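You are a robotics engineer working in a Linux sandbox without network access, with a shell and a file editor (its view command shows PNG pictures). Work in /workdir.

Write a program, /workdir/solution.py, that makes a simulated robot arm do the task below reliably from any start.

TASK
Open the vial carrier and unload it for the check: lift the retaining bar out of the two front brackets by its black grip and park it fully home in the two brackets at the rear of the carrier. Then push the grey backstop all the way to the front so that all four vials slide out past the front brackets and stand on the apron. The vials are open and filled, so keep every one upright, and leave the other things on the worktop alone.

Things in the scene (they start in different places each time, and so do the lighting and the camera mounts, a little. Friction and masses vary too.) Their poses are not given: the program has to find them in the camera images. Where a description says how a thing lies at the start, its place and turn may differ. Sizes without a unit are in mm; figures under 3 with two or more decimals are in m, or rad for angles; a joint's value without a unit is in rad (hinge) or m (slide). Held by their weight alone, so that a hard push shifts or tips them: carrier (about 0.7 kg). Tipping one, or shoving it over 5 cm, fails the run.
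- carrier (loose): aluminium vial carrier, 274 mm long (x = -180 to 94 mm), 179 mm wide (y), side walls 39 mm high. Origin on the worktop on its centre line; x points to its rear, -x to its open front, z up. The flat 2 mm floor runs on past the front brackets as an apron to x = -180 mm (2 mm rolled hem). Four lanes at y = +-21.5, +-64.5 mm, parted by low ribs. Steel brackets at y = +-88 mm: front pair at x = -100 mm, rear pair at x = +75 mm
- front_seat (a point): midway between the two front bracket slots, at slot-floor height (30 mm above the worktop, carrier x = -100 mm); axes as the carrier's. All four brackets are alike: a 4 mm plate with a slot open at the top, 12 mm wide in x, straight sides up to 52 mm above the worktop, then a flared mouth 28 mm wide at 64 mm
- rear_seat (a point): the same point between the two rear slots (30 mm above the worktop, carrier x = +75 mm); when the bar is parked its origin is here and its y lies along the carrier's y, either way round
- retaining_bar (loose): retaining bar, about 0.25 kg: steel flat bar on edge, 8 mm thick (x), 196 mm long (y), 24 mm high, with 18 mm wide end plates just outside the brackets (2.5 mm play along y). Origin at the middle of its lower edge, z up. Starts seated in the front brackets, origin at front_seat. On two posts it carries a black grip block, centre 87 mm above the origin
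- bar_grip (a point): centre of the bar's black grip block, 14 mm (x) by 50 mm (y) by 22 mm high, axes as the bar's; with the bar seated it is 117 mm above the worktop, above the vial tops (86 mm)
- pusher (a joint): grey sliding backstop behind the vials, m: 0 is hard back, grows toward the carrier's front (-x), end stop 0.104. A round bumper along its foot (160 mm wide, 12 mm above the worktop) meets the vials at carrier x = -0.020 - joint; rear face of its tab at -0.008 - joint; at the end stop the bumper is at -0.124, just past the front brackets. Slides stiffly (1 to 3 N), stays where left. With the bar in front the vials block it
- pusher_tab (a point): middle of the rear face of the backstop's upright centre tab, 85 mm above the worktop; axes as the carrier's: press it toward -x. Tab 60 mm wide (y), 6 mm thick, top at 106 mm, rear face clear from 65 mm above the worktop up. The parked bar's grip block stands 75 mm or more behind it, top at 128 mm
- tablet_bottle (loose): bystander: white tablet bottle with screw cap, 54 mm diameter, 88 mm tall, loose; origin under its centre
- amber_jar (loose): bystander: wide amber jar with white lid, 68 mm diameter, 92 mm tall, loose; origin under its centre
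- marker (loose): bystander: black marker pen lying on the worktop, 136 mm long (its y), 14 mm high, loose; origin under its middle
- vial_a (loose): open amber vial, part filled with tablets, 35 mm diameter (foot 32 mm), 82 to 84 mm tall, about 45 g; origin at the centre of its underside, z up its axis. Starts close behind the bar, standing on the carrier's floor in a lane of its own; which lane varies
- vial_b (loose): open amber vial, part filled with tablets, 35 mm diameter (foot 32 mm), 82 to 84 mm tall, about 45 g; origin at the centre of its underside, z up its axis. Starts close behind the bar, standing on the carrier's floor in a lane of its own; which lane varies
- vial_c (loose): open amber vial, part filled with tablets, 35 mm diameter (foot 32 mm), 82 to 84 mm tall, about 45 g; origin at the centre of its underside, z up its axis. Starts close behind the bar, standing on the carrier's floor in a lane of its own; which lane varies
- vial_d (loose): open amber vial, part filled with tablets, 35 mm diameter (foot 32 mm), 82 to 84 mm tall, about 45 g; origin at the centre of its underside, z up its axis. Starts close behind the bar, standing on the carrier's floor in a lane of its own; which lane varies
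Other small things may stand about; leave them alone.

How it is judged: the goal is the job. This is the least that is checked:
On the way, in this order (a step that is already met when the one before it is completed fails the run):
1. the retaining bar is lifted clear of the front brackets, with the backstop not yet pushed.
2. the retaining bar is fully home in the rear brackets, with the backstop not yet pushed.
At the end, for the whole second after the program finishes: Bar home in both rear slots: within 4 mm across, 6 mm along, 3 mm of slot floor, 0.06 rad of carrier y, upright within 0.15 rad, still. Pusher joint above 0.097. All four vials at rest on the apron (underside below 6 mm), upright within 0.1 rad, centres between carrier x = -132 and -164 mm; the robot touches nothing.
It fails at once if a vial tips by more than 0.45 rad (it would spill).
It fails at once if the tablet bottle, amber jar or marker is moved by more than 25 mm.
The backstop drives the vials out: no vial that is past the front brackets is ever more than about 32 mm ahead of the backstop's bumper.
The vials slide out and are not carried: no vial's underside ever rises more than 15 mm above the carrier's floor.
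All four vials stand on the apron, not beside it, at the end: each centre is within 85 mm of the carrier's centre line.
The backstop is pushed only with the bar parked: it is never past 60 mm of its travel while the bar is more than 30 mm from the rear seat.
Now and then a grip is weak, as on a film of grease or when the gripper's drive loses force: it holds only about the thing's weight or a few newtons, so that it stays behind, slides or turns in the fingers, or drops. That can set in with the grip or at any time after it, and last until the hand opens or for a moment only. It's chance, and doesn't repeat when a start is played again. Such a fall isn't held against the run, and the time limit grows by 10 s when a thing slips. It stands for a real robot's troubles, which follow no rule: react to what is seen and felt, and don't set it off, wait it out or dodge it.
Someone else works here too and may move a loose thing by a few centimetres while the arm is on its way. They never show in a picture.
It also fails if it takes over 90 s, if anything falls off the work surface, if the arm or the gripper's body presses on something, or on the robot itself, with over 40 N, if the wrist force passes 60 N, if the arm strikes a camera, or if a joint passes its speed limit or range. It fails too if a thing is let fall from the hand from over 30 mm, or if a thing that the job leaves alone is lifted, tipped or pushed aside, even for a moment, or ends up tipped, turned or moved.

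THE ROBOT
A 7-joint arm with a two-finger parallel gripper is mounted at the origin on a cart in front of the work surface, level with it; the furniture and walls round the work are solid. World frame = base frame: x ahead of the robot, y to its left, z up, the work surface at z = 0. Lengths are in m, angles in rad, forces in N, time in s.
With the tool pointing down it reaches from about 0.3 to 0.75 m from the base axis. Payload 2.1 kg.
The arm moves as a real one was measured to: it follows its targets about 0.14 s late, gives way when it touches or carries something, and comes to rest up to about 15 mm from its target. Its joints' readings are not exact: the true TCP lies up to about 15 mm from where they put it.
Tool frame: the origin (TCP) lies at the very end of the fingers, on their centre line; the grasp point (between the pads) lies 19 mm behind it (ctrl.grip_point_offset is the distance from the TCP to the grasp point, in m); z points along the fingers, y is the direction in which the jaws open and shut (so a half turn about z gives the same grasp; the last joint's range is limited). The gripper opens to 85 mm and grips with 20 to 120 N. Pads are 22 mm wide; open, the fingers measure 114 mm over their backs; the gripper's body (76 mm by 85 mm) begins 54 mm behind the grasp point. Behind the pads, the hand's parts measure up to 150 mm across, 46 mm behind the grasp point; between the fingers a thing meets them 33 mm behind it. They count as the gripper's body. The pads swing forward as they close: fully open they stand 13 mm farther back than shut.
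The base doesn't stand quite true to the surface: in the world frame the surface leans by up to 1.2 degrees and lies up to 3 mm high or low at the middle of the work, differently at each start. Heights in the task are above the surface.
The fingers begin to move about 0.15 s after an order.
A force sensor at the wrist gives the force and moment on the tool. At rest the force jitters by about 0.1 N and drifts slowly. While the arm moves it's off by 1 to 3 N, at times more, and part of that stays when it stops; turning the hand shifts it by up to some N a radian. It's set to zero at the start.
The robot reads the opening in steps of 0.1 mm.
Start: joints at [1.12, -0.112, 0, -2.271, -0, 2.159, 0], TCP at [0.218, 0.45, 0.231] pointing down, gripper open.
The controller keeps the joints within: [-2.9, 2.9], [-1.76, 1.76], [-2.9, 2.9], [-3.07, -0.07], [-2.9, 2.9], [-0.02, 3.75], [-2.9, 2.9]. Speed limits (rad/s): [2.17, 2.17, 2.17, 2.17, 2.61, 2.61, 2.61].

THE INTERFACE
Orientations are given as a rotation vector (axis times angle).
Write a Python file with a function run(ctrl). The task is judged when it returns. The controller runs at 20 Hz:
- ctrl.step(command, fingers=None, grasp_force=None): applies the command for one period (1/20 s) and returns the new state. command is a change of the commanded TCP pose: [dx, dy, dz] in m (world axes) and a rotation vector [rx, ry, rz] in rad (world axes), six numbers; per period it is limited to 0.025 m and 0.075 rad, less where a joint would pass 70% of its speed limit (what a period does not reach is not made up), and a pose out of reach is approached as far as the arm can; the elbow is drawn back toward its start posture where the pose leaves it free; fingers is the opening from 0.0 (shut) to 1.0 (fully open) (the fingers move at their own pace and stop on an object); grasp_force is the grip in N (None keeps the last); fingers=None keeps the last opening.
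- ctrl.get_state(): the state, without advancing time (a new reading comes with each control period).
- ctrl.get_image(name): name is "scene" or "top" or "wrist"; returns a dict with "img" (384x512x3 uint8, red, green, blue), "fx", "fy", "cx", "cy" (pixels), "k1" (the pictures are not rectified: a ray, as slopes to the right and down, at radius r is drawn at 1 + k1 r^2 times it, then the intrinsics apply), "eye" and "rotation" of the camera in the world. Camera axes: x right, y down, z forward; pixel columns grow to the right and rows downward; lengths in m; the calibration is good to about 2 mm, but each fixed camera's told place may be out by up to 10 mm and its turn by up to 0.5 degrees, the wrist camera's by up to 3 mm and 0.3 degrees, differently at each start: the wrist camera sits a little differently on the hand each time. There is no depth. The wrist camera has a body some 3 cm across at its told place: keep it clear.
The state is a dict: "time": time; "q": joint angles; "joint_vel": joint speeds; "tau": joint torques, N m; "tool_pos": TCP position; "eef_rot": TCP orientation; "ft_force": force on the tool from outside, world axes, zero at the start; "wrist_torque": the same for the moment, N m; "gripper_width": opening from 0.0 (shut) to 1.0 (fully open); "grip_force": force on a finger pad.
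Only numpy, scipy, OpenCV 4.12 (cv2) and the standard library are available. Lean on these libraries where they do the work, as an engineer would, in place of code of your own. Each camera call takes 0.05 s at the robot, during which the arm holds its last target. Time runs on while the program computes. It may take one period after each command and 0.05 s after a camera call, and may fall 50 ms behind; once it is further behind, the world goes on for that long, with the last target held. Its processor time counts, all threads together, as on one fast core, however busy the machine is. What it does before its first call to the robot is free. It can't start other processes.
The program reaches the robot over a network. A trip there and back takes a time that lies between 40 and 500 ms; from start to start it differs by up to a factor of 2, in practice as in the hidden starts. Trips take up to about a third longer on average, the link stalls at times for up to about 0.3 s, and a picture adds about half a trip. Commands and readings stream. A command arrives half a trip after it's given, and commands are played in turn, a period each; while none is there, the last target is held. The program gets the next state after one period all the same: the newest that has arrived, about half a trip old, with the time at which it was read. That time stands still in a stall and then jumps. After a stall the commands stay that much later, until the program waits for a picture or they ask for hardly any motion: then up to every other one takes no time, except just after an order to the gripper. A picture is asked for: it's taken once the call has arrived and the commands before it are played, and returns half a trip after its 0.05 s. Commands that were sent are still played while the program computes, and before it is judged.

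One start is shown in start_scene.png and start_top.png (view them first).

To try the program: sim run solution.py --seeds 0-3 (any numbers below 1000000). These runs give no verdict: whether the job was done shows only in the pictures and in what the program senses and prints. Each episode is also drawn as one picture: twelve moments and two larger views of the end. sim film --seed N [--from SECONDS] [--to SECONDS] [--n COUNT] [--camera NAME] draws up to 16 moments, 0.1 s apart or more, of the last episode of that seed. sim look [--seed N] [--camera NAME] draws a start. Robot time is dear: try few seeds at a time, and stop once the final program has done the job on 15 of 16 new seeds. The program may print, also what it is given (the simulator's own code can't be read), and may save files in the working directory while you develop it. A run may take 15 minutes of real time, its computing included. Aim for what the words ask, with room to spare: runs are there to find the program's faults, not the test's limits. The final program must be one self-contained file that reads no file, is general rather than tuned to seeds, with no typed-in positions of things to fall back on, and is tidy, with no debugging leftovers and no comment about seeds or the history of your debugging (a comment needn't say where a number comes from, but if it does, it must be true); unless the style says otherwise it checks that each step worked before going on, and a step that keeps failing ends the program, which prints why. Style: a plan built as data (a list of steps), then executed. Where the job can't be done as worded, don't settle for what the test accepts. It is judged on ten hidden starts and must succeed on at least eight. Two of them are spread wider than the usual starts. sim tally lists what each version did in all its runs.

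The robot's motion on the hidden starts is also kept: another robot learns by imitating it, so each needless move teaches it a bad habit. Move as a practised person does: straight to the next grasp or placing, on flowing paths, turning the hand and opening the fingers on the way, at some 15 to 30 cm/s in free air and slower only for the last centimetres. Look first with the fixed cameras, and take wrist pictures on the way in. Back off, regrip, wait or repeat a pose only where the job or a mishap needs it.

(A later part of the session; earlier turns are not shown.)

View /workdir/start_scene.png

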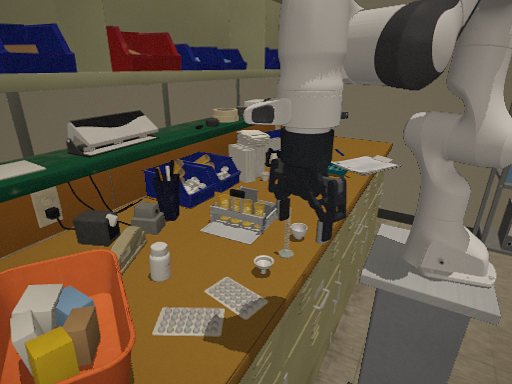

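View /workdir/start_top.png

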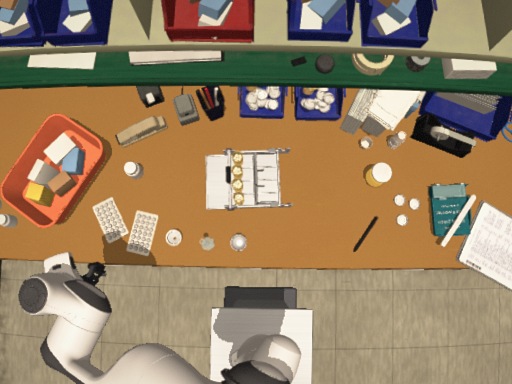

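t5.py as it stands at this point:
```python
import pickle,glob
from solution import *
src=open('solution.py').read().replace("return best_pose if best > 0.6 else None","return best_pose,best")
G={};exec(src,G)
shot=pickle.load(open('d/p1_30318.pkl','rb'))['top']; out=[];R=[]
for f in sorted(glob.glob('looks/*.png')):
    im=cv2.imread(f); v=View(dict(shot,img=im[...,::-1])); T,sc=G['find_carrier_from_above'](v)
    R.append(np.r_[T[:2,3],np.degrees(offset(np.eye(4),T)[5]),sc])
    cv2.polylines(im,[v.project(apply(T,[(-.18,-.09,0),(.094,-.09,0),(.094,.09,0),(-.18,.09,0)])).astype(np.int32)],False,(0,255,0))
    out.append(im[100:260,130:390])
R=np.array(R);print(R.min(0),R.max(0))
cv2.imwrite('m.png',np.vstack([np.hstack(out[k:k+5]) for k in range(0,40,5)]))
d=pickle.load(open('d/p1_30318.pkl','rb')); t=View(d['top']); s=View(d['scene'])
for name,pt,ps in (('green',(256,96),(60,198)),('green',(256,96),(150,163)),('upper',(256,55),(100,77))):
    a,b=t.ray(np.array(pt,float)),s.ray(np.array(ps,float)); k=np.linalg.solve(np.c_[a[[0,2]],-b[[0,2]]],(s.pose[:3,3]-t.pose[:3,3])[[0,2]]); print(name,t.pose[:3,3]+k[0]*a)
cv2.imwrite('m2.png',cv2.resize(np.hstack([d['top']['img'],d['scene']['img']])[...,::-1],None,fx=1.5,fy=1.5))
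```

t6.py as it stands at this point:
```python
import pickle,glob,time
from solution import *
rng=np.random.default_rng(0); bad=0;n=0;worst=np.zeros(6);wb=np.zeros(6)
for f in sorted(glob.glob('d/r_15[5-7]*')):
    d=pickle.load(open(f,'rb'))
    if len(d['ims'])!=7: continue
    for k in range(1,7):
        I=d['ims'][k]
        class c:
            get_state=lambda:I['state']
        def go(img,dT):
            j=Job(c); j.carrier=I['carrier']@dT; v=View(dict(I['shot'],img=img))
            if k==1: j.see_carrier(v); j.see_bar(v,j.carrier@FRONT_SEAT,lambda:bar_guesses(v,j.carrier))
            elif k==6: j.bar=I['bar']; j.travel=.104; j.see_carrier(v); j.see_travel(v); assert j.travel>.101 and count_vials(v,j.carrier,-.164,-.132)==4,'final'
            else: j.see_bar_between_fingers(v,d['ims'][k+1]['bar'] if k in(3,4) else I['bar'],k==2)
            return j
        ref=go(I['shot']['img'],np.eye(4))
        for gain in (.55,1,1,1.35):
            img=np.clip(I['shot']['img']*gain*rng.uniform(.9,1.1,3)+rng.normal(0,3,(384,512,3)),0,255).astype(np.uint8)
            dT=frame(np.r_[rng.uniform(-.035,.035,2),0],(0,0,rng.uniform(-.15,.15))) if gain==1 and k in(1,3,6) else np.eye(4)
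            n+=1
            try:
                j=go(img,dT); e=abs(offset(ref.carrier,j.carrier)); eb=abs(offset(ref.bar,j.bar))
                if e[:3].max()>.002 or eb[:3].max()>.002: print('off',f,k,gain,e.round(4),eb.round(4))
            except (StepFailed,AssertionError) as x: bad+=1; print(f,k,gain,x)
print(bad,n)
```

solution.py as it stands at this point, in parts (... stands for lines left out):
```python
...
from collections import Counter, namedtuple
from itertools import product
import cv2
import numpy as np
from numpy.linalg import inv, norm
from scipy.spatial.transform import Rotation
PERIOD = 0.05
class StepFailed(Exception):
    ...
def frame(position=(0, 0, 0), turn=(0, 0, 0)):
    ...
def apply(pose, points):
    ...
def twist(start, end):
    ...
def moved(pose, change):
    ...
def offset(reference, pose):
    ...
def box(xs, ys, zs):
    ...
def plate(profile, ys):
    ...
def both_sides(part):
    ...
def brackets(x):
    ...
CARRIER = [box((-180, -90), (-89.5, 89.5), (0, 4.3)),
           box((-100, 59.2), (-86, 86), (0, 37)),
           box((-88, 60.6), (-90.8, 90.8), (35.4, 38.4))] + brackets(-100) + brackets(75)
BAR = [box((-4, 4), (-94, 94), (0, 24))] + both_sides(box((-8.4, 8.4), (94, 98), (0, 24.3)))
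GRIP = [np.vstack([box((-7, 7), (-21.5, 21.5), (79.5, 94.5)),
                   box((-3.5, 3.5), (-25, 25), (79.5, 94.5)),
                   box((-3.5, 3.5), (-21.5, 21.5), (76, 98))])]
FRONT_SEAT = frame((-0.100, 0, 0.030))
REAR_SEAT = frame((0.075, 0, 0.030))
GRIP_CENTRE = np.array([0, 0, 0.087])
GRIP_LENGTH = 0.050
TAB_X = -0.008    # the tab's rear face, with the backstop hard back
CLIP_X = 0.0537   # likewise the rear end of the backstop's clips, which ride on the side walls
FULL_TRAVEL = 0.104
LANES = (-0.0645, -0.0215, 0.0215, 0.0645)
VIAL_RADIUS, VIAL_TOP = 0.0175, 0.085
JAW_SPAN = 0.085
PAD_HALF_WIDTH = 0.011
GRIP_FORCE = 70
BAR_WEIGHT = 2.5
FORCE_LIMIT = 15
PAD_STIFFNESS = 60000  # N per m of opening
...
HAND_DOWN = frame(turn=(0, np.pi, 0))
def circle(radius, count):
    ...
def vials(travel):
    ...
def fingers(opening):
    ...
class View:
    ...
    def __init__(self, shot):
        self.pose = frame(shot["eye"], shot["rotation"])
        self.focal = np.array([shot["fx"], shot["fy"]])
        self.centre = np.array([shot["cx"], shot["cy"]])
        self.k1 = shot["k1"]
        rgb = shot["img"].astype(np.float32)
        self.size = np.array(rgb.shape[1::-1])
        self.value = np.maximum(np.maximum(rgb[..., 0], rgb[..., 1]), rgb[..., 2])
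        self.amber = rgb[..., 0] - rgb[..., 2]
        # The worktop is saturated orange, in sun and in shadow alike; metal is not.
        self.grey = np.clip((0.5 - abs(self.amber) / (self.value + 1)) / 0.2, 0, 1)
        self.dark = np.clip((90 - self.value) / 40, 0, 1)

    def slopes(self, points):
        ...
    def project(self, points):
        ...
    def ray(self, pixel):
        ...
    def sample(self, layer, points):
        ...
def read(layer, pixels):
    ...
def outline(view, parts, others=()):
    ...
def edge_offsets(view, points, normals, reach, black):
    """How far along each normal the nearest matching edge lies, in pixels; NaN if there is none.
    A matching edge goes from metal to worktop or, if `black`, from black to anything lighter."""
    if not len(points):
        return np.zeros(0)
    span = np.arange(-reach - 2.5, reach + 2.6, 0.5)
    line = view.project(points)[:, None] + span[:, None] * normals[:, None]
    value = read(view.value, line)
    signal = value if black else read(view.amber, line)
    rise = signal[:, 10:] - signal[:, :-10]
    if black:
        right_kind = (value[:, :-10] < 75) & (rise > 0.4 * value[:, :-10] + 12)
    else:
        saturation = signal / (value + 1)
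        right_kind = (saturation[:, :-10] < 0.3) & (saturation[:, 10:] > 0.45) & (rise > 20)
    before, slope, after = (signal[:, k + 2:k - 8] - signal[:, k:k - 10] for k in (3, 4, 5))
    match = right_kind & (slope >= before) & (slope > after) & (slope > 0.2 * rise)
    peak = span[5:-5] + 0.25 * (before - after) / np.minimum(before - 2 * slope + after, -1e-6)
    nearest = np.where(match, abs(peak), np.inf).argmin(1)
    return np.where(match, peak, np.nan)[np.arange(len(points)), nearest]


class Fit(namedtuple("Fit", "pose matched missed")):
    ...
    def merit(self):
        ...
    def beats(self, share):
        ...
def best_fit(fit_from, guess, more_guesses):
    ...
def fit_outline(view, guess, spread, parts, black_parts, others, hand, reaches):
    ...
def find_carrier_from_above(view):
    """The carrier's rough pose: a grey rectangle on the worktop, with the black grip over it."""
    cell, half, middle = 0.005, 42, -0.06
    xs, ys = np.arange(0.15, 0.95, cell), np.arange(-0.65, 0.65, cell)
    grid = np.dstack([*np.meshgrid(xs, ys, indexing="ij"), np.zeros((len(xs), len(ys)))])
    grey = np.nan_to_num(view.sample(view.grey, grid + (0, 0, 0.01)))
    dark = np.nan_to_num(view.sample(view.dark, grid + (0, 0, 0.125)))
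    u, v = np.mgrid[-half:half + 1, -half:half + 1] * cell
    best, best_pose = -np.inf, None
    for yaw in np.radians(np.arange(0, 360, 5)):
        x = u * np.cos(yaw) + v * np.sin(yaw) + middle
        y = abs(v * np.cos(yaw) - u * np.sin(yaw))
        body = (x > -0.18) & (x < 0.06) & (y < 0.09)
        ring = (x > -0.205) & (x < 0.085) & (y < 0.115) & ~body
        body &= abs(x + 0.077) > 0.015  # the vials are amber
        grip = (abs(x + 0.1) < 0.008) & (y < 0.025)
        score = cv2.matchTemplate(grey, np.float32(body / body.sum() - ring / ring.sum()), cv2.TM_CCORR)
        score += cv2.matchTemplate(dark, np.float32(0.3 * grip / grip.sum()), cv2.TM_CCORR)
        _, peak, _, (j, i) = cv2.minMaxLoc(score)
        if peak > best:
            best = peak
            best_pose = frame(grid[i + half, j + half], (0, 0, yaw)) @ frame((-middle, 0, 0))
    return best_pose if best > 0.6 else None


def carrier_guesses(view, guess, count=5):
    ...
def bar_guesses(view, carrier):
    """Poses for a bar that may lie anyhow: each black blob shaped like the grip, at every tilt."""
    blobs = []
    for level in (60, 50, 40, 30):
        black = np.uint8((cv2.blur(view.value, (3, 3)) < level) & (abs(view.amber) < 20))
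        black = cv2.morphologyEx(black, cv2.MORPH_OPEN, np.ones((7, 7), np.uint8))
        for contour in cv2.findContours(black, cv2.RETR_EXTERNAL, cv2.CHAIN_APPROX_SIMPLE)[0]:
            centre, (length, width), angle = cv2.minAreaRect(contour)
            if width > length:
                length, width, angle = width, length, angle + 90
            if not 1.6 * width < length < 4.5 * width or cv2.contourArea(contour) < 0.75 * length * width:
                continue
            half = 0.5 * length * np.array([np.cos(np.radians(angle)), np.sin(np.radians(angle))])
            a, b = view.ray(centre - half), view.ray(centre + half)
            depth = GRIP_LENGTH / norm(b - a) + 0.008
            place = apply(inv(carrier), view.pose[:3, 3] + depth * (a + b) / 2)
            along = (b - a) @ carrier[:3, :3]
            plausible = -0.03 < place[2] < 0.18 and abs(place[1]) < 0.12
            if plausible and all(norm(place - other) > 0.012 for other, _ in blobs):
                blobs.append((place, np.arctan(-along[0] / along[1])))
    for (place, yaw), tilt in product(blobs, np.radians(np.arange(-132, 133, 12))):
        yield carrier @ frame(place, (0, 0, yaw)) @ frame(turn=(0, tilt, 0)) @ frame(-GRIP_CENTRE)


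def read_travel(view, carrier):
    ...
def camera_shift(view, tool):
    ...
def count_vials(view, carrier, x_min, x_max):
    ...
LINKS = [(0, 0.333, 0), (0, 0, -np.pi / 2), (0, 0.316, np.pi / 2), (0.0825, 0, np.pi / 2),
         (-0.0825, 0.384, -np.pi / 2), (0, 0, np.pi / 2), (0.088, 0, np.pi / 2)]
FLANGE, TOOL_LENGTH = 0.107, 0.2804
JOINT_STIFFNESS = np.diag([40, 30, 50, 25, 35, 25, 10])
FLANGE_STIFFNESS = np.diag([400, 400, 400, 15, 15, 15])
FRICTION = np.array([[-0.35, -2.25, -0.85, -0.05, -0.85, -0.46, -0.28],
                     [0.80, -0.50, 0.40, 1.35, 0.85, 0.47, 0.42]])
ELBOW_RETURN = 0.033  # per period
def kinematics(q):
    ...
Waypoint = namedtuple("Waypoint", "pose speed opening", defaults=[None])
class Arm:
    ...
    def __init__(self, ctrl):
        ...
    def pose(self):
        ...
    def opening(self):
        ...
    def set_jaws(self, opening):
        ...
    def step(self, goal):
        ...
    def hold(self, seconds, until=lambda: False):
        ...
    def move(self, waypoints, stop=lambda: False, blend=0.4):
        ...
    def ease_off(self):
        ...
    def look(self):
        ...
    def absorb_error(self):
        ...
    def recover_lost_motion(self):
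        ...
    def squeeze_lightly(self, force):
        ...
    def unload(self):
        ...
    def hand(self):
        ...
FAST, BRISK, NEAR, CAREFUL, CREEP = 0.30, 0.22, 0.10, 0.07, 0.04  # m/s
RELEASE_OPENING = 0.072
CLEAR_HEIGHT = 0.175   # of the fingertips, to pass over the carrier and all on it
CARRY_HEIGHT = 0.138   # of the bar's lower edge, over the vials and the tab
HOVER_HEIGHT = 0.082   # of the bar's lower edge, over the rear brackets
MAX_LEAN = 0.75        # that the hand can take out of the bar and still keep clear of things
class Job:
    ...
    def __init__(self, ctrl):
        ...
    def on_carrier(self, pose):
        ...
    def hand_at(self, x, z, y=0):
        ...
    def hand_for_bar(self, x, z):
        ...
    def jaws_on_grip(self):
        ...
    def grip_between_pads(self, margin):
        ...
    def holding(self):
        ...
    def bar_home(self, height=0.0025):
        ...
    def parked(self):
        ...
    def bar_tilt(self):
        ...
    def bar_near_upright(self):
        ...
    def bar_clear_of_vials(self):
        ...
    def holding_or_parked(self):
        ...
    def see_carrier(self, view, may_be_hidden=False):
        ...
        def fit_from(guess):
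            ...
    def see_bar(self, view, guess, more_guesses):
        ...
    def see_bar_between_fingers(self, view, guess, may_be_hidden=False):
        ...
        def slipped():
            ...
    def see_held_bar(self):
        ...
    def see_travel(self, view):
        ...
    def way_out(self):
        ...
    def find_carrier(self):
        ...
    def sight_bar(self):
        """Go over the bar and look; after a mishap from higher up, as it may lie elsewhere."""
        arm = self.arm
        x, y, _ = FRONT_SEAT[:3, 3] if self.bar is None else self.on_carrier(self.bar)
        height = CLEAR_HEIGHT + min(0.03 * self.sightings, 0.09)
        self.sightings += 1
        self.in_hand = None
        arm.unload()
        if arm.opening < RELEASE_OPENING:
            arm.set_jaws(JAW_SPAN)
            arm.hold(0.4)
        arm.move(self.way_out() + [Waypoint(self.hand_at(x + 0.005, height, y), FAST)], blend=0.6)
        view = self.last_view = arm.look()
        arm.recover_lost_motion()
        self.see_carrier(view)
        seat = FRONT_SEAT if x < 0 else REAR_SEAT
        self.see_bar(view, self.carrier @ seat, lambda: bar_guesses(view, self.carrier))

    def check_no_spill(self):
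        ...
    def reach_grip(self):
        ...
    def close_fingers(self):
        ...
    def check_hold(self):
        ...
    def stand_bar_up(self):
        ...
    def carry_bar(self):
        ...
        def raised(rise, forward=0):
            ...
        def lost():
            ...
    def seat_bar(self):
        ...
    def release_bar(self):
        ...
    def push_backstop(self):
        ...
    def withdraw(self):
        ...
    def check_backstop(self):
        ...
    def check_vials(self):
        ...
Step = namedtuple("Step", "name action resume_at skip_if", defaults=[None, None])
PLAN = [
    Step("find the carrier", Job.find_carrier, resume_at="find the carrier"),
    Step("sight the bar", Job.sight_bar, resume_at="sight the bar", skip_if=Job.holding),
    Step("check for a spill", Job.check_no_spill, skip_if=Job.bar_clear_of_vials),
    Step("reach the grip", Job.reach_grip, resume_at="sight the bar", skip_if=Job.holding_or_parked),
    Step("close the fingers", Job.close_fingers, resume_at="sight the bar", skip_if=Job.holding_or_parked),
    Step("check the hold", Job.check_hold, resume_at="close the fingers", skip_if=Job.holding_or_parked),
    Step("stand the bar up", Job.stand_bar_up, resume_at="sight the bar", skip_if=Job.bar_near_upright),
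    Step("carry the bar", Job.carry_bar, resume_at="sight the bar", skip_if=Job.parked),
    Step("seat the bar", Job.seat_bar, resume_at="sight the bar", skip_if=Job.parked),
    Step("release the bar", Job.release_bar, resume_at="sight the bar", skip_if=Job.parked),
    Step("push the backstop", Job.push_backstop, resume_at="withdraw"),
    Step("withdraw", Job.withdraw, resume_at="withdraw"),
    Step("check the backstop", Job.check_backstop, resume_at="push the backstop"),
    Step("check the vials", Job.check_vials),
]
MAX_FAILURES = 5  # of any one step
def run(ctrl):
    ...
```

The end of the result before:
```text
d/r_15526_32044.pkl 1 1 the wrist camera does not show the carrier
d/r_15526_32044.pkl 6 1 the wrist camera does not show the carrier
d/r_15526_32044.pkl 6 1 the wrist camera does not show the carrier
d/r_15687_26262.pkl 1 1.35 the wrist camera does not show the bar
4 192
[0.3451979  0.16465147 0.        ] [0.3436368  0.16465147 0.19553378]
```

```bash
cd /workdir; python3 -c "
import pickle,glob
from solution import *
out=[]
for f in sorted(glob.glob('d/p1_*')):
  d=pickle.load(open(f,'rb'));s=View(d['scene']);im=cv2.resize(d['scene']['img'][...,::-1],None,fx=5,fy=5,interpolation=cv2.INTER_CUBIC)
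  for z in np.arange(0,.26,.05):
    p=(s.project(np.array([.345,.165,z]))*5).astype(int); cv2.line(im,(p[0]+25,p[1]),(p[0]+60,p[1]),(0,255,0)); cv2.putText(im,'%.2f'%z,(p[0]+60,p[1]),0,.5,(0,255,0))
  out.append(im[700:1450,1150:1700])
cv2.imwrite('m.png',np.hstack(out))"
```

View /workdir/m.png

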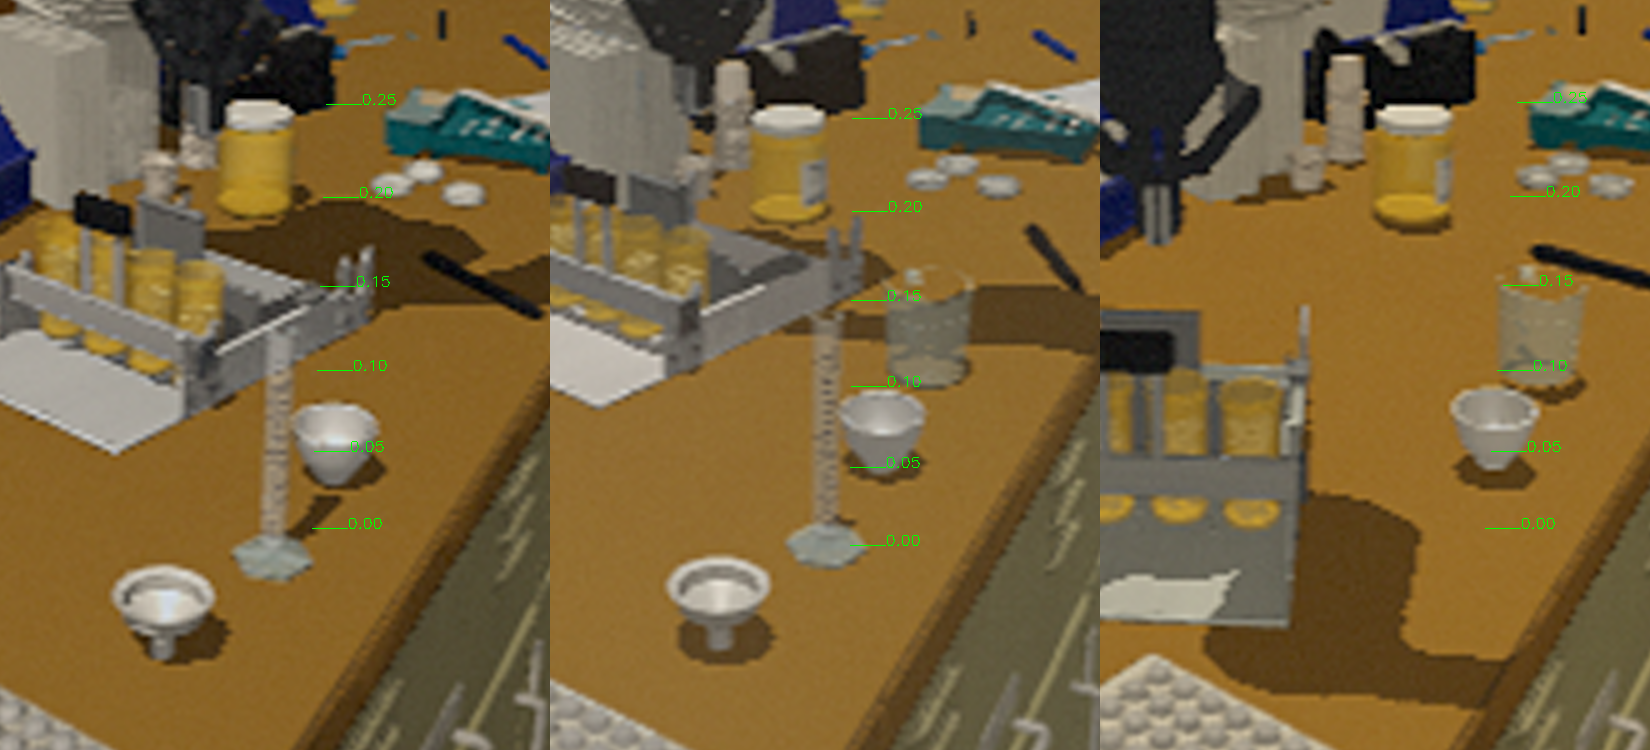

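```bash
cd /workdir; cat > t7.py <<'E'
import pickle,glob,time
from solution import *
rng=np.random.default_rng(1); n=bad=0; T=0
for f in sorted(glob.glob('d/r_1[56]*')):
    d=pickle.load(open(f,'rb'))
    for k in ((1,3,6) if len(d['ims'])==7 else (1,)):
        I=d['ims'][k]; v=View(I['shot'])
        class c:
            get_state=lambda:I['state']
        def go(C):
            j=Job(c); j.carrier=C; j.bar=None if k==1 else d['ims'][4]['bar'] if k==3 else I['bar']; j.travel=.104*(k==6); j.see_carrier(v); return j.carrier
        ref=go(I['carrier'])
        for r in range(8 if k==1 else 3):
            dT=frame(np.r_[rng.uniform(-.05,.05,2),rng.uniform(-.01,.01)],(*rng.uniform(-.02,.02,2),rng.uniform(-.25,.25))); n+=1; t=time.time()
            try: e=abs(offset(ref,go(ref@dT)))[:3].max()
            except StepFailed: e=9
            T+=time.time()-t
            if e>.003:
                bad+=1; print(f,k,e,offset(np.eye(4),dT).round(3)); print('   ',[ (offset(ref,g)[[0,1,5]]*1000).round().tolist() for g in carrier_guesses(v,ref@dT)])
print(bad,n,T/n)
E
python3 t7.py
```

```text
0 192 0.26606575896342594
```

```bash
cd /workdir; python3 - <<'E'
s=open('solution.py').read()
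def rep(a,b):
    global s
    assert s.count(a)==1,a
    s=s.replace(a,b)
rep('''        self.grey = np.clip((0.5 - abs(self.amber) / (self.value + 1)) / 0.2, 0, 1)
''','''        saturation = abs(self.amber) / (self.value + 1)
        self.metal_limit = 0.6 * np.median(saturation[::4, ::4][saturation[::4, ::4] > 0.4])
        self.grey = np.clip(0.5 + (self.metal_limit - saturation) / 0.2, 0, 1)
''')
rep('''        saturation = signal / (value + 1)
        right_kind = (saturation[:, :-10] < 0.3) & (saturation[:, 10:] > 0.45) & (rise > 20)''','''        saturation = signal / (value + 1)
        inside, outside = saturation[:, :-10], saturation[:, 10:]
        right_kind = (inside < view.metal_limit) & (outside > np.maximum(inside + 0.25, 0.45)) & (rise > 15)''')
rep("value[:, :-10] < 75) & (rise > 0.4 *","value[:, :-10] < 95) & (rise > 0.3 *")
rep("for level in (60, 50, 40, 30)","for level in (60, 50, 40, 30, 75)")
rep("if best > 0.6 else","if best > 0.5 else")
rep('''        height = CLEAR_HEIGHT + min(''','''        if self.sightings and x > -0.085:  # dropped on the way, it tumbles toward the rear
            x = min(x + 0.045, REAR_SEAT[0, 3])
        height = CLEAR_HEIGHT + min(''')
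open('solution.py','w').write(s)
E
sed -i 's/best > 0.6/best > 0.5/' t5.py; python3 t5.py | head -1; python3 t6.py; python3 t7.py; cat solution.py | sed -n '/the job$/,$p'; awk 'length>110' solution.py
```

```text
[   0.48977066   -0.12908847 -105.            0.86453569] [  0.63958111   0.15303848 -60.           1.05613518]
0 192
0 192 0.2817946908374627
# ---------------------------------------------------------------- the job

FAST, BRISK, NEAR, CAREFUL, CREEP = 0.30, 0.22, 0.10, 0.07, 0.04  # m/s
RELEASE_OPENING = 0.072
CLEAR_HEIGHT = 0.175   # of the fingertips, to pass over the carrier and all on it
CARRY_HEIGHT = 0.138   # of the bar's lower edge, over the vials and the tab
HOVER_HEIGHT = 0.082   # of the bar's lower edge, over the rear brackets
MAX_LEAN = 0.75        # that the hand can take out of the bar and still keep clear of things


class Job:
    """What is known of the scene, and the steps of the plan."""

    def __init__(self, ctrl):
        self.ctrl = ctrl
        self.arm = Arm(ctrl)
        self.carrier = None
        self.bar = None
        self.in_hand = None   # the bar's pose in the tool frame while it is held
        self.travel = 0.0
        self.sightings = 0
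        self.last_view = None

    # -- what is known

    def on_carrier(self, pose):
        return (inv(self.carrier) @ pose)[:3, 3]

    def hand_at(self, x, z, y=0):
        return self.carrier @ frame((x, y, z)) @ HAND_DOWN

    def hand_for_bar(self, x, z):
        return self.carrier @ frame((x, 0, z)) @ inv(self.in_hand)

    def jaws_on_grip(self):
        return abs(self.arm.opening - GRIP_LENGTH) < 0.005

    def grip_between_pads(self, margin):
        x, y, z = apply(inv(self.arm.pose) @ self.bar, GRIP_CENTRE)
        return abs(x) < PAD_HALF_WIDTH + margin and abs(y) < 0.012 and z < 0.005 + margin

    def holding(self):
        return self.in_hand is not None and self.jaws_on_grip()

    def bar_home(self, height=0.0025):
        error = offset(self.carrier @ REAR_SEAT, self.bar)
        return bool((abs(error) < (0.0035, 0.005, height, 0.03, 0.08, 0.04)).all())

    def parked(self):
        return self.in_hand is None and self.bar_home()

    def bar_tilt(self):
        """How far the bar leans about its length, positive toward the carrier's rear."""
        up = self.carrier[:3, 2] @ self.bar[:3, :3]
        return np.arctan2(-up[0], up[2])

    def bar_near_upright(self):
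        return abs(self.bar_tilt()) < MAX_LEAN

    def bar_clear_of_vials(self):
        x = self.on_carrier(self.bar)[0]
        return self.holding() or x > -0.03 or abs(x - FRONT_SEAT[0, 3]) < 0.015

    def holding_or_parked(self):
        return self.holding() or self.parked()

    # -- looking

    def see_carrier(self, view, may_be_hidden=False):
        hand = self.arm.hand()

        def fit_from(guess):
            bar = guess @ FRONT_SEAT if self.bar is None else self.bar
            others = [apply(bar, part) for part in BAR + GRIP]
            others += [apply(guess, part) for part in vials(self.travel)]
            return fit_outline(view, guess, (0.01, 0.01, 0.01, 0.012, 0.012, 0.05),
                               CARRIER, [], others, hand, (14, 8, 5, 3, 2.5))

        fit = best_fit(fit_from, self.carrier, lambda: carrier_guesses(view, self.carrier))
        if fit is not None:
            self.carrier = fit.pose
        elif not may_be_hidden:
            raise StepFailed("the wrist camera does not show the carrier")

    def see_bar(self, view, guess, more_guesses):
        hand = self.arm.hand()
        others = [apply(self.carrier, part) for part in CARRIER + vials(self.travel)]
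        fit = best_fit(lambda pose: fit_outline(view, pose, (0.008, 0.008, 0.008, 0.03, 0.1, 0.05),
                                                BAR, GRIP, others, hand, (14, 7, 4, 2.5)),
                       guess, more_guesses)
        if fit is None:
            raise StepFailed("the wrist camera does not show the bar")
        self.bar = fit.pose

    def see_bar_between_fingers(self, view, guess, may_be_hidden=False):
        """Find the carrier and the bar, which may have slid or turned in the fingers."""
        def slipped():
            for slide, turn in product((-0.01, 0, 0.01, 0.02, 0.03), np.arange(-0.9, 0.91, 0.15)):
                yield guess @ frame(GRIP_CENTRE - (0, 0, slide), (0, turn, 0)) @ frame(-GRIP_CENTRE)
            yield from bar_guesses(view, self.carrier)

        self.bar = guess
        self.see_carrier(view, may_be_hidden)
        self.see_bar(view, guess, slipped)

    def see_held_bar(self):
        view = self.arm.look()
        if not self.jaws_on_grip():
            raise StepFailed("the bar slipped out of the fingers")
        self.see_bar_between_fingers(view, self.arm.pose @ self.in_hand)
        if not self.grip_between_pads(margin=0.008):
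            self.in_hand = None
            raise StepFailed("the bar is no longer in the fingers")
        self.in_hand = inv(self.arm.pose) @ self.bar

    def see_travel(self, view):
        travel = read_travel(view, self.carrier)
        if travel is None:
            raise StepFailed("the wrist camera does not show the backstop")
        self.travel = travel

    def way_out(self):
        """The start of a path that leaves from low down: back along the fingers, then up."""
        if self.on_carrier(self.arm.goal)[2] > CLEAR_HEIGHT - 0.02:
            return []
        back = self.arm.goal @ frame((0, 0, -0.03))
        rise = max(CLEAR_HEIGHT - self.on_carrier(back)[2], 0)
        return [Waypoint(back, NEAR), Waypoint(frame((0, 0, rise)) @ back, BRISK)]

    # -- the steps

    def find_carrier(self):
        self.carrier = find_carrier_from_above(View(self.ctrl.get_image("top")))
        if self.carrier is None:
            raise StepFailed("the top camera does not show the carrier")

    def sight_bar(self):
        """Go over the bar and look; after a mishap from higher up, as it may lie elsewhere."""
        arm = self.arm
        x, y, _ = FRONT_SEAT[:3, 3] if self.bar is None else self.on_carrier(self.bar)
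        if self.sightings and x > -0.085:  # dropped on the way, it tumbles toward the rear
            x = min(x + 0.045, REAR_SEAT[0, 3])
        height = CLEAR_HEIGHT + min(0.03 * self.sightings, 0.09)
        self.sightings += 1
        self.in_hand = None
        arm.unload()
        if arm.opening < RELEASE_OPENING:
            arm.set_jaws(JAW_SPAN)
            arm.hold(0.4)
        arm.move(self.way_out() + [Waypoint(self.hand_at(x + 0.005, height, y), FAST)], blend=0.6)
        view = self.last_view = arm.look()
        arm.recover_lost_motion()
        self.see_carrier(view)
        seat = FRONT_SEAT if x < 0 else REAR_SEAT
        self.see_bar(view, self.carrier @ seat, lambda: bar_guesses(view, self.carrier))

    def check_no_spill(self):
        if count_vials(self.last_view, self.carrier, -0.11, -0.055) < 2:
            raise StepFailed("the bar has knocked the vials over")

    def reach_grip(self):
        """Bring the pads beside the grip's ends, from straight above however the bar leans."""
        arm = self.arm
        depth = 0.020 if abs(self.bar_tilt()) < 0.25 else 0.012
        grasp = self.bar @ frame(GRIP_CENTRE, (0, -self.bar_tilt(), 0)) @ frame((0, 0, -depth)) @ HAND_DOWN
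        grasp[2, 3] += max(0.003 - self.on_carrier(grasp)[2], 0)
        arm.move([Waypoint(grasp @ frame((0, 0, -0.04)), BRISK), Waypoint(grasp, NEAR)])

    def close_fingers(self):
        arm = self.arm
        if self.jaws_on_grip():  # the last hold was weak: let go and take a fresh one
            arm.set_jaws(RELEASE_OPENING)
            arm.hold(0.35)
        arm.set_jaws(0)
        arm.hold(0.35)
        self.see_bar_between_fingers(arm.look(), self.bar, may_be_hidden=True)
        if not (arm.hold(0.5, self.jaws_on_grip) and self.grip_between_pads(margin=-0.002)):
            raise StepFailed("the grip is not between the pads")

    def check_hold(self):
        arm = self.arm
        if not arm.hold(0.25, lambda: arm.state["grip_force"] > 0.7 * GRIP_FORCE):
            raise StepFailed("the hold is weak")
        self.in_hand = inv(arm.pose) @ self.bar

    def stand_bar_up(self):
        """Raise a toppled bar's grip, held so lightly that the bar swings down under it."""
        arm = self.arm
        tilt, start = self.bar_tilt(), self.on_carrier(self.bar @ frame(GRIP_CENTRE))
        arc = [self.on_carrier(self.bar @ frame(turn=(0, angle - tilt, 0)) @ frame(GRIP_CENTRE))
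               for angle in np.linspace(tilt, np.sign(tilt) * 0.6, 5)[1:]]
        arc.append(np.r_[arc[-1][:2], max(arc[-1][2], 0.185)])
        arm.squeeze_lightly(4.5)
        arm.move([Waypoint(frame(self.carrier[:3, :3] @ (place - start)) @ arm.goal, NEAR) for place in arc])
        arm.set_jaws(0)
        arm.hold(0.2)
        grip = apply(arm.goal @ self.in_hand, GRIP_CENTRE)
        self.in_hand = inv(arm.goal) @ frame(grip - self.carrier[:3, 3]) @ self.carrier @ frame(-GRIP_CENTRE)
        self.see_held_bar()
        if not self.bar_near_upright():
            raise StepFailed("the bar does not swing upright")

    def carry_bar(self):
        """Straight up, over the vials and the tab, and down to just above the rear brackets."""
        arm = self.arm
        x, _, z = self.on_carrier(self.bar)
        rear = REAR_SEAT[0, 3]
        grip_height = self.on_carrier(self.bar @ frame(GRIP_CENTRE))[2]

        def raised(rise, forward=0):
            return frame(self.carrier[:3, :3] @ (-forward, 0, rise)) @ arm.goal

        if x > rear - 0.02 and grip_height - z > 0.08:  # upright, and at the rear already
            path = [Waypoint(raised(max(HOVER_HEIGHT + 0.01 - z, 0)), NEAR)]
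        else:
            rise = CARRY_HEIGHT - 0.018 + GRIP_CENTRE[2] - grip_height
            path = [Waypoint(raised(0.025), NEAR),
                    Waypoint(raised(rise, 0.006), BRISK),  # a little away from the vials
                    Waypoint(self.hand_for_bar(min(x + 0.03, 0.03), CARRY_HEIGHT), BRISK),
                    Waypoint(self.hand_for_bar(0.03, CARRY_HEIGHT), BRISK),
                    Waypoint(self.hand_for_bar(rear, HOVER_HEIGHT + 0.035), BRISK)]
        path.append(Waypoint(self.hand_for_bar(rear, HOVER_HEIGHT), 0.15))
        arm.load = np.array([0, 0, -BAR_WEIGHT])

        def lost():
            self.bar = arm.pose @ self.in_hand
            return not self.jaws_on_grip()

        if not arm.move(path, stop=lost):
            raise StepFailed("the bar slipped out of the fingers")
        self.see_held_bar()
        arm.absorb_error()

    def seat_bar(self):
        """Line up over the slots, then lower until the bar presses lightly on their floors."""
        x, _, z = REAR_SEAT[:3, 3]
        line_up = max(self.on_carrier(self.bar)[2] - 0.012, 0.068)
        self.arm.move([Waypoint(self.hand_for_bar(x, line_up), CAREFUL),
                       Waypoint(self.hand_for_bar(x, z - 0.007), CAREFUL)])
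        self.see_held_bar()
        if not self.bar_home(height=0.004):
            raise StepFailed("the bar did not go home in the rear slots")

    def release_bar(self):
        arm = self.arm
        self.in_hand = None
        arm.unload()
        arm.set_jaws(RELEASE_OPENING)
        arm.move([Waypoint(frame((0, 0, 0.003)) @ arm.goal, CREEP)], blend=0.3)
        self.see_bar_between_fingers(arm.look(), self.bar)
        if not self.bar_home():
            raise StepFailed("the bar does not stand home in the rear slots")

    def push_backstop(self):
        """Shut the fingers on the way to the tab, and push it with their sides to the end stop."""
        arm = self.arm
        touch = TAB_X + PAD_HALF_WIDTH - self.travel
        end = TAB_X + PAD_HALF_WIDTH - FULL_TRAVEL - 0.008  # past the stop by the arm's give
        from_grip = offset(self.hand_at(REAR_SEAT[0, 3], 0.097), arm.goal)
        if norm(from_grip[:3]) < 0.03 and norm(from_grip[3:]) < 0.2:
            path = [Waypoint(self.hand_at(0.048, 0.095), NEAR, 0)]
        else:
            path = self.way_out() + [Waypoint(self.hand_at(touch + 0.02, CLEAR_HEIGHT), BRISK, 0),
                                     Waypoint(self.hand_at(touch + 0.02, 0.09), NEAR)]
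        arm.move(path + [Waypoint(self.hand_at(touch + 0.005, 0.085), NEAR),
                         Waypoint(self.hand_at(end + 0.015, 0.085), CAREFUL),
                         Waypoint(self.hand_at(end, 0.085), CREEP)])

    def withdraw(self):
        """Draw back from the tab and rise to where the backstop and the vials are in view."""
        arm = self.arm
        x, _, z = self.on_carrier(arm.goal)
        path = [Waypoint(self.hand_at(x + 0.013, z + 0.008), NEAR),
                Waypoint(self.hand_at(x + 0.013, 0.15), BRISK)] if z < 0.14 else []
        arm.move(path + [Waypoint(self.hand_at(-0.097, 0.22), BRISK)])
        self.last_view = arm.look()
        self.travel = FULL_TRAVEL
        self.see_carrier(self.last_view)
        self.see_travel(self.last_view)

    def check_backstop(self):
        if self.travel < FULL_TRAVEL - 0.003:
            raise StepFailed("the backstop is short of its end stop")

    def check_vials(self):
        count = count_vials(self.last_view, self.carrier, -0.164, -0.132)
        if count < len(LANES):
            raise StepFailed(f"only {count} vials are seen standing on the apron")


# After a failure the plan goes back to `resume_at`; a step is passed over if `skip_if` holds.
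Step = namedtuple("Step", "name action resume_at skip_if", defaults=[None, None])
PLAN = [
    Step("find the carrier", Job.find_carrier, resume_at="find the carrier"),
    Step("sight the bar", Job.sight_bar, resume_at="sight the bar", skip_if=Job.holding),
    Step("check for a spill", Job.check_no_spill, skip_if=Job.bar_clear_of_vials),
    Step("reach the grip", Job.reach_grip, resume_at="sight the bar", skip_if=Job.holding_or_parked),
    Step("close the fingers", Job.close_fingers, resume_at="sight the bar", skip_if=Job.holding_or_parked),
    Step("check the hold", Job.check_hold, resume_at="close the fingers", skip_if=Job.holding_or_parked),
    Step("stand the bar up", Job.stand_bar_up, resume_at="sight the bar", skip_if=Job.bar_near_upright),
    Step("carry the bar", Job.carry_bar, resume_at="sight the bar", skip_if=Job.parked),
    Step("seat the bar", Job.seat_bar, resume_at="sight the bar", skip_if=Job.parked),
    Step("release the bar", Job.release_bar, resume_at="sight the bar", skip_if=Job.parked),
    Step("push the backstop", Job.push_backstop, resume_at="withdraw"),
    Step("withdraw", Job.withdraw, resume_at="withdraw"),
    Step("check the backstop", Job.check_backstop, resume_at="push the backstop"),
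    Step("check the vials", Job.check_vials),
]
MAX_FAILURES = 5  # of any one step


def run(ctrl):
    job, failures, index = Job(ctrl), Counter(), 0
    while index < len(PLAN):
        step = PLAN[index]
        index += 1
        if step.skip_if and step.skip_if(job):
            continue
        try:
            step.action(job)
        except StepFailed as why:
            print(f"'{step.name}' failed: {why}.")
            failures[step.name] += 1
            if step.resume_at is None or failures[step.name] >= MAX_FAILURES:
                print("Giving up.")
                return
            index = [other.name for other in PLAN].index(step.resume_at)
    print("Done: the bar is parked and the vials stand on the apron.")
```

```bash
cd /workdir; sim run solution.py --seeds 200-207 | tee f1.txt | grep -v drawn
cat > ends.py <<'E'
import sys,re,cv2,numpy as np
out=[]
for p in re.findall(r'picture: (\S+)',open(sys.argv[1]).read()):
    im=cv2.imread(p); a=im[675+60:675+330,130:500]; b=cv2.resize(im[675+150:675+285,780:1050],(540,270),interpolation=cv2.INTER_CUBIC)
    t=np.hstack([a,b]); cv2.putText(t,p.split('_')[-1][:-4],(5,20),0,.7,(255,255,255),2); out.append(t)
cv2.imwrite('m.png',np.vstack([np.hstack(out[k:k+2]) for k in range(0,len(out),2)]))
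E
python3 ends.py f1.txt
```

View /workdir/m.png

```text
seed 200: ran (16.75 s, 0.28 s of it while the program computed)
  peaks (forces smoothed over 0.04 s; joint_speed as a share of its limit): {'wrist_N': 7.34, 'joint_speed': 0.31}
  printed:
    Done: the bar is parked and the vials stand on the apron.
seed 201: ran (19.26 s)
  peaks (forces smoothed over 0.04 s; joint_speed as a share of its limit): {'wrist_N': 8.17, 'joint_speed': 0.42}
  printed:
    'check the backstop' failed: the backstop is short of its end stop.
    Done: the bar is parked and the vials stand on the apron.
seed 202: ran (16.44 s, 0.06 s of it while the program computed)
  peaks (forces smoothed over 0.04 s; joint_speed as a share of its limit): {'wrist_N': 7.62, 'joint_speed': 0.44}
  printed:
    Done: the bar is parked and the vials stand on the apron.
seed 203: ran (16.8 s, 0.28 s of it while the program computed)
  peaks (forces smoothed over 0.04 s; joint_speed as a share of its limit): {'wrist_N': 6.38, 'joint_speed': 0.33}
  printed:
    Done: the bar is parked and the vials stand on the apron.
seed 204: ran (16.24 s, 0.08 s of it while the program computed)
  peaks (forces smoothed over 0.04 s; joint_speed as a share of its limit): {'wrist_N': 7.12, 'joint_speed': 0.32}
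  printed:
    Done: the bar is parked and the vials stand on the apron.
seed 205: ran (16.96 s, 0.06 s of it while the program computed)
  peaks (forces smoothed over 0.04 s; joint_speed as a share of its limit): {'wrist_N': 7.96, 'joint_speed': 0.33}
  printed:
    Done: the bar is parked and the vials stand on the apron.
seed 206: ran (16.12 s, 0.2 s of it while the program computed)
  peaks (forces smoothed over 0.04 s; joint_speed as a share of its limit): {'wrist_N': 4.27, 'joint_speed': 0.35}
  printed:
    Done: the bar is parked and the vials stand on the apron.
seed 207: ran (16.37 s, 0.2 s of it while the program computed)
  peaks (forces smoothed over 0.04 s; joint_speed as a share of its limit): {'wrist_N': 4.28, 'joint_speed': 0.38}
  printed:
    Done: the bar is parked and the vials stand on the apron.
8 run
```

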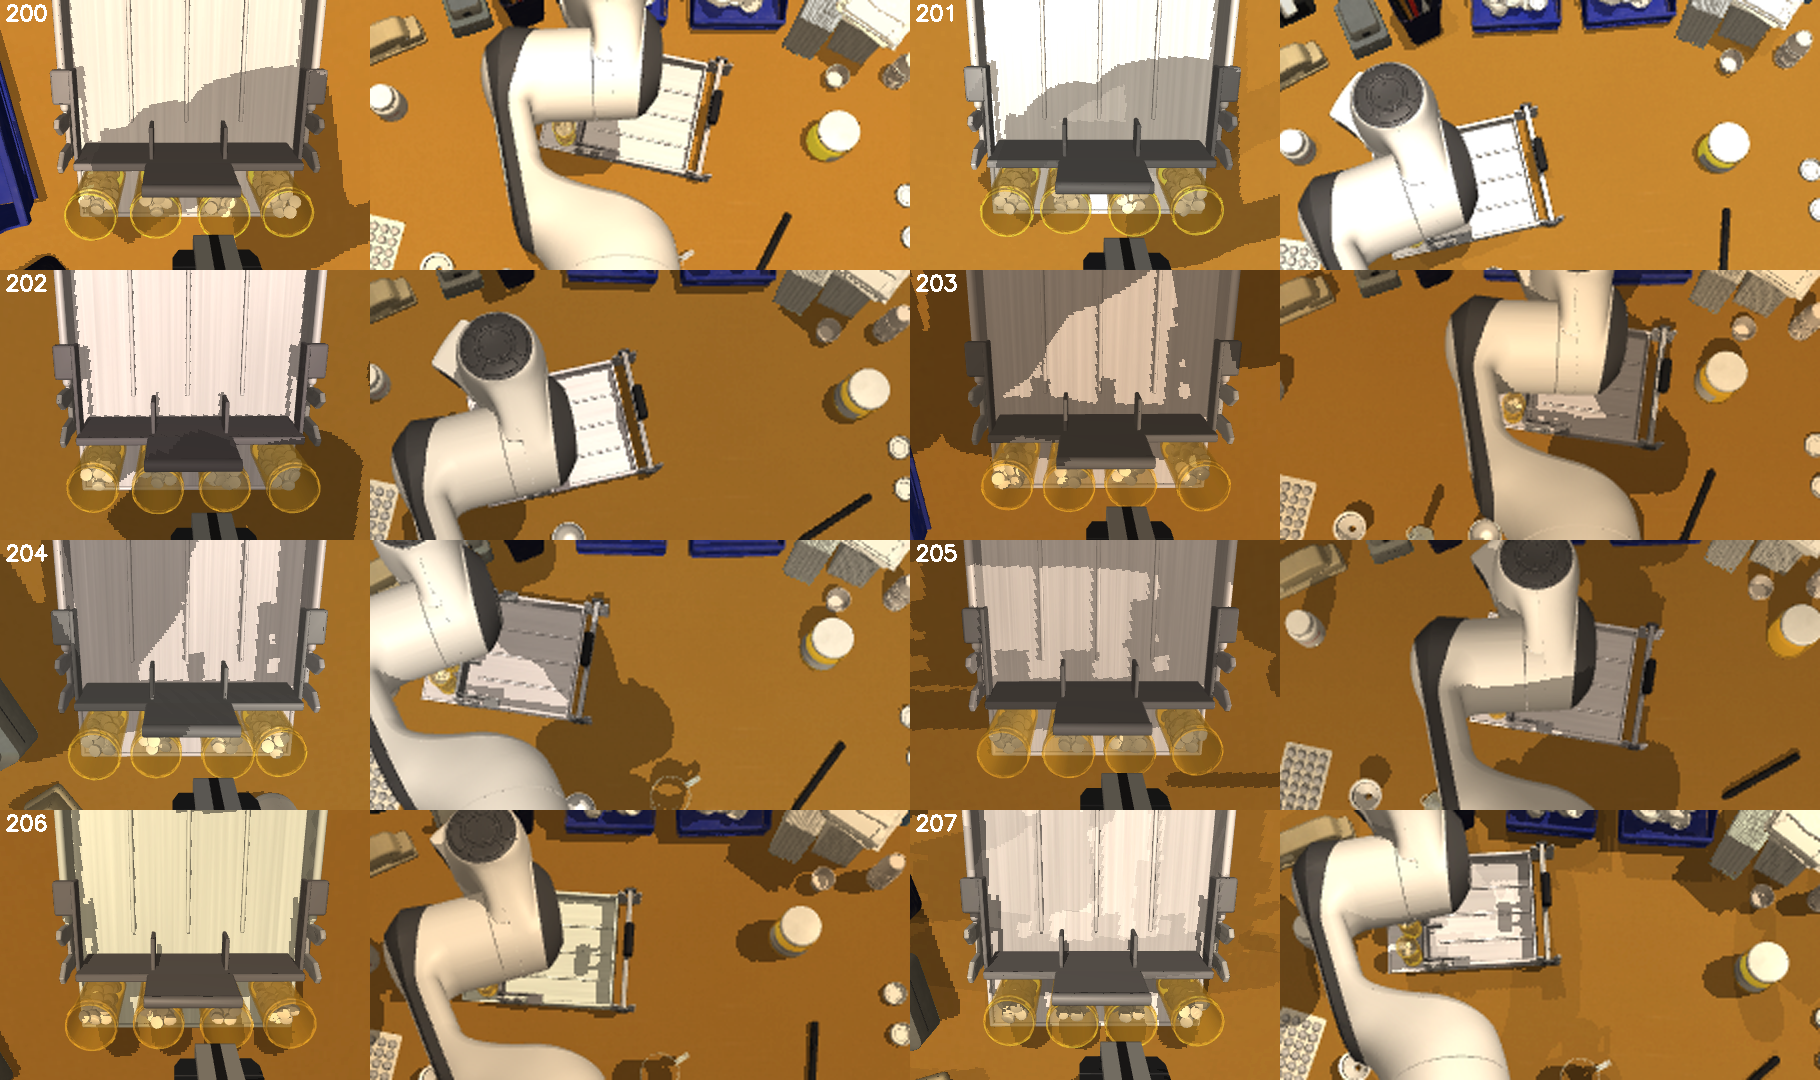

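```bash
cd /workdir; sim run dev.py --seeds 201 | cut -c1-140 | tail -16; f=$(ls -t d/r_* | head -1); python3 - $f <<'E'
import pickle,sys
from solution import *
np.set_printoptions(precision=1,suppress=True,linewidth=200)
d=pickle.load(open(sys.argv[1],'rb')); C=d['ims'][6]['carrier']; L=d['log'][d['ims'][5]['k']:d['ims'][6]['k']]
P=np.array([apply(inv(C),l['tool_pos']) for l in L]); F=np.array([l['ft_force']-L[0]['ft_force'] for l in L])@C[:3,:3]
print(P[16::2,0]*1000); print(F[16::2,0])
E
```

```text
         fit (75, 15)     carrier moved -0.2 -0.1 -0.4 | -1 4 1 cpu 0.02
         fit (54, 5)     bar in carrier 75.4 0.8 30.7 | 4 -3 -7   in hand -0.7 -0.3 1.0 | -3 4 -0 cpu 0.02
      t=9.82 pic5 track 1.5 0.1 -3.4 | -3 4 2 F [-0.8 -0.2  0.1] w 72.0 0
         fit (72, 14)     carrier moved -0.0 0.1 0.1 | -0 1 -0 cpu 0.03
         fit (75, 10)     bar in carrier 75.2 1.0 30.5 | -1 -8 -6   in hand 1.3 0.1 1.4 | -7 -2 -4 cpu 0.02
      t=14.31 pic6 track -1.5 0.1 -5.4 | -5 -3 2 F [-0.6 -0.3 -0. ] w 0.0 0
         fit (93, 14)     carrier moved -11.4 -1.7 0.4 | 1 0 7 cpu 0.03
         TRAVEL 96.5
    'check the backstop' failed: the backstop is short of its end stop.
      t=17.95 pic7 track -0.7 0.0 -5.5 | -4 0 2 F [-0.7 -0.2  0.1] w 0.0 0
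         fit (99, 15)     carrier moved -2.6 0.2 0.1 | 1 -1 -2 cpu 0.02
         TRAVEL 104.5
    Done: the bar is parked and the vials stand on the apron.
    /workdir/d/r_17211_25488.pkl
seed 201 drawn, picture: /workdir/pics/film_33_201.png
1 run
[  39.6   30.    20.5   11.6    3.3   -4.1  -10.9  -17.6  -22.8  -28.5  -34.6  -41.2  -48.1  -55.2  -62.2  -69.2  -76.2  -82.9  -89.2  -94.   -98.4 -101.4 -103.9 -105.  -105.1 -105.  -104.1 -101.
  -97.2  -95.2  -94.8  -95.2  -95.4  -95.6]
[-0.   0.7 -0.5 -0.4  1.  -0.5 -0.1 -0.4  0.6  1.6  1.7  1.3  0.9  2.2  1.3  1.6  1.9  0.9  1.8  1.7  1.2  1.7  1.1  1.5  1.4  0.6 -0.7 -0.9  1.2 -0.5 -0.5 -0.7 -0.6 -1.4]
```

```bash
cd /workdir; grep -h -B1 "TRAVEL 10" od.txt oe.txt of.txt | grep moved; sim film --seed 201 --from 10.8 --to 13.0 --n 12 --camera wrist; sim film --seed 201 --from 10.8 --to 13.0 --n 12 --camera scene
cat > px.py <<'E'
import numpy as np
G={'__name__':'sol'}
exec(open('/workdir/solution.py').read(),G)
def run(ctrl):
    j=G['Job'](ctrl); W=G['Waypoint']
    for n in 'find_carrier sight_bar reach_grip close_fingers check_hold carry_bar seat_bar release_bar'.split(): getattr(j,n)()
    C=j.carrier.copy(); H=lambda x,z=.085:C@G['frame']((x,0,z))@G['HAND_DOWN']
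    def rep(tag):
        v=j.arm.look(); j.see_carrier(v,True); print(tag,(G['offset'](C,j.carrier)*1000).round(1),'travel',G['read_travel'](v,j.carrier),'tcp',(j.on_carrier(j.arm.pose)*1000).round(1),(j.arm.state['ft_force']@C[:3,:3]).round(1))
    j.arm.move([W(H(.048,.095),.1,0),W(H(.005),.1)]); rep('start')
    for x in (-.03,-.05,-.07,-.09):
        j.arm.move([W(H(x),.07)],blend=.2); rep(x)
        if x==-.05: j.arm.hold(1.5); rep('held')
E
sim run px.py --seeds 201
```

```text
         fit (96, 18)     carrier moved -0.6 2.6 0.5 | 2 -2 -0 cpu 0.02
         fit (96, 16)     carrier moved -3.5 2.1 1.0 | -3 -1 0 cpu 0.02
         fit (100, 13)     carrier moved -4.1 0.8 0.2 | 5 -10 2 cpu 0.01
picture: /workdir/pics/part_3_201.png
picture: /workdir/pics/part_4_201.png
seed 201: ran (18.77 s, 0.09 s of it while the program computed)
  peaks (forces smoothed over 0.04 s; joint_speed as a share of its limit): {'wrist_N': 8.17, 'joint_speed': 0.42}
  printed:
    start [-0.3  0.5 -0.6 -0.  -7.6 -1.7] travel 0.020950000000000024 tcp [ 4.3  0.6 86.7] [-0.  -0.8  0.2]
    -0.03 [-1.6  0.6 -0.5  5.7 -7.7 -5. ] travel 0.029950000000000032 tcp [-26.2   1.5  86.1] [ 0.9 -0.9  0.8]
    -0.05 [-1.2  0.7 -0.8 -2.8 -5.3 -2.2] travel 0.04945000000000005 tcp [-46.3   0.8  86.4] [ 1.1 -0.4  0.7]
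    held [-1.7  0.7 -0.8 -7.9 -6.5 -2.2] travel 0.04945000000000005 tcp [-45.7   0.3  86.5] [ 1.2 -0.5  0.8]
    -0.07 [-3.4  0.1 -1.  -7.7 -6.6 -0.8] travel 0.06695000000000007 tcp [-64.    0.3  86.7] [ 1.1  0.1 -0.5]
    -0.09 [-6.7 -1.1 -0.8  2.1 -4.8  3.5] travel 0.08345000000000008 tcp [-80.6   1.1  86.5] [ 1.1 -0.6 -0.9]
seed 201 drawn, picture: /workdir/pics/film_34_201.png
1 run
```

```bash
cd /workdir; python3 - <<'E'
s=open('solution.py').read()
def rep(a,b):
    global s
    assert s.count(a)==1,a
    s=s.replace(a,b)
rep('''push it with their sides to the end stop."""''','''push it with their sides to the end stop.
        They slope down as they go: their drag on the tab helps to hold the carrier in place."""''')
rep('''Waypoint(self.hand_at(touch + 0.02, 0.09), NEAR)]''','''Waypoint(self.hand_at(touch + 0.02, 0.10), NEAR)]''')
rep('''touch + 0.005, 0.085), NEAR''','''touch + 0.005, 0.094), NEAR''')
rep('''end + 0.015, 0.085), CAREFUL''','''end + 0.015, 0.076), CAREFUL''')
rep('''hand_at(end, 0.085), CREEP''','''hand_at(end, 0.073), CREEP''')
rep("self.hand_at(x + 0.013, z + 0.008), NEAR","self.hand_at(x + 0.013, z + 0.004), NEAR")
open('solution.py','w').write(s)
E
cat > pf.py <<'E'
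import pickle,sys
from solution import *
np.set_printoptions(precision=1,suppress=True,linewidth=220)
for f in sys.argv[1:]:
    d=pickle.load(open(f,'rb')); C=d['ims'][-1]['carrier']; L=d['log'][d['ims'][-2]['k']:d['ims'][-1]['k']]
    P=np.array([apply(inv(C),l['tool_pos']) for l in L]); F=np.array([l['ft_force']-L[0]['ft_force'] for l in L])@C[:3,:3]
    print(f);print(P[22::2,0]*1000);print(P[22::2,2]*1000); print(F[22::2,0]);print(F[22::2,2])
E
sim run dev.py --seeds 201 | cut -c1-140 | tail -9; python3 pf.py $(ls -t d/r_* | head -1)
```

```text
         fit (75, 13)     carrier moved -0.0 0.0 0.1 | 0 1 0 cpu 0.03
         fit (74, 11)     bar in carrier 75.2 1.0 30.4 | -1 -7 -6   in hand 1.4 -0.0 1.3 | -7 -2 -3 cpu 0.02
      t=14.37 pic6 track -1.6 0.1 -5.3 | -5 -5 1 F [-0.5 -0.3 -0. ] w 0.0 0
         fit (98, 16)     carrier moved -2.5 0.8 0.7 | 3 -3 -3 cpu 0.03
         TRAVEL 104.5
    Done: the bar is parked and the vials stand on the apron.
    /workdir/d/r_17398_25488.pkl
seed 201 drawn, picture: /workdir/pics/film_35_201.png
1 run
d/r_17398_25488.pkl
[  10.5    2.4   -4.9  -11.5  -18.   -22.9  -28.5  -34.6  -41.1  -48.   -54.9  -61.9  -68.8  -75.5  -82.2  -88.3  -93.1  -97.7 -100.8 -103.3 -104.  -104.1 -104.  -103.  -100.   -96.6  -94.9  -94.6  -95.   -95.2  -95.4]
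[ 92.9  92.2  91.2  90.3  89.5  89.2  89.   88.7  88.6  88.5  88.2  87.3  86.1  84.6  83.1  81.9  80.9  79.9  79.2  78.6  78.5  78.5  78.6  78.7  81.7  93.2 111.4 138.2 164.  186.2 208.1]
[-0.5  0.9 -0.5 -0.1 -0.3  0.6  1.6  1.7  1.3  0.9  2.2  1.4  1.6  2.   1.   1.9  1.8  1.2  1.7  2.3  2.2  2.1  1.  -0.6 -0.7  1.2 -0.5 -0.5 -0.7 -0.6 -1.5]
[ 1.   1.3 -0.6  0.1  0.5  1.9  1.3  1.2  1.9  2.4  1.9  0.6  1.3  1.5  1.3  1.4  1.3  1.4  1.2  2.3  1.7  1.6  0.9 -0.4 -1.6 -1.3 -0.7 -1.  -0.7 -0.3 -0.2]
```

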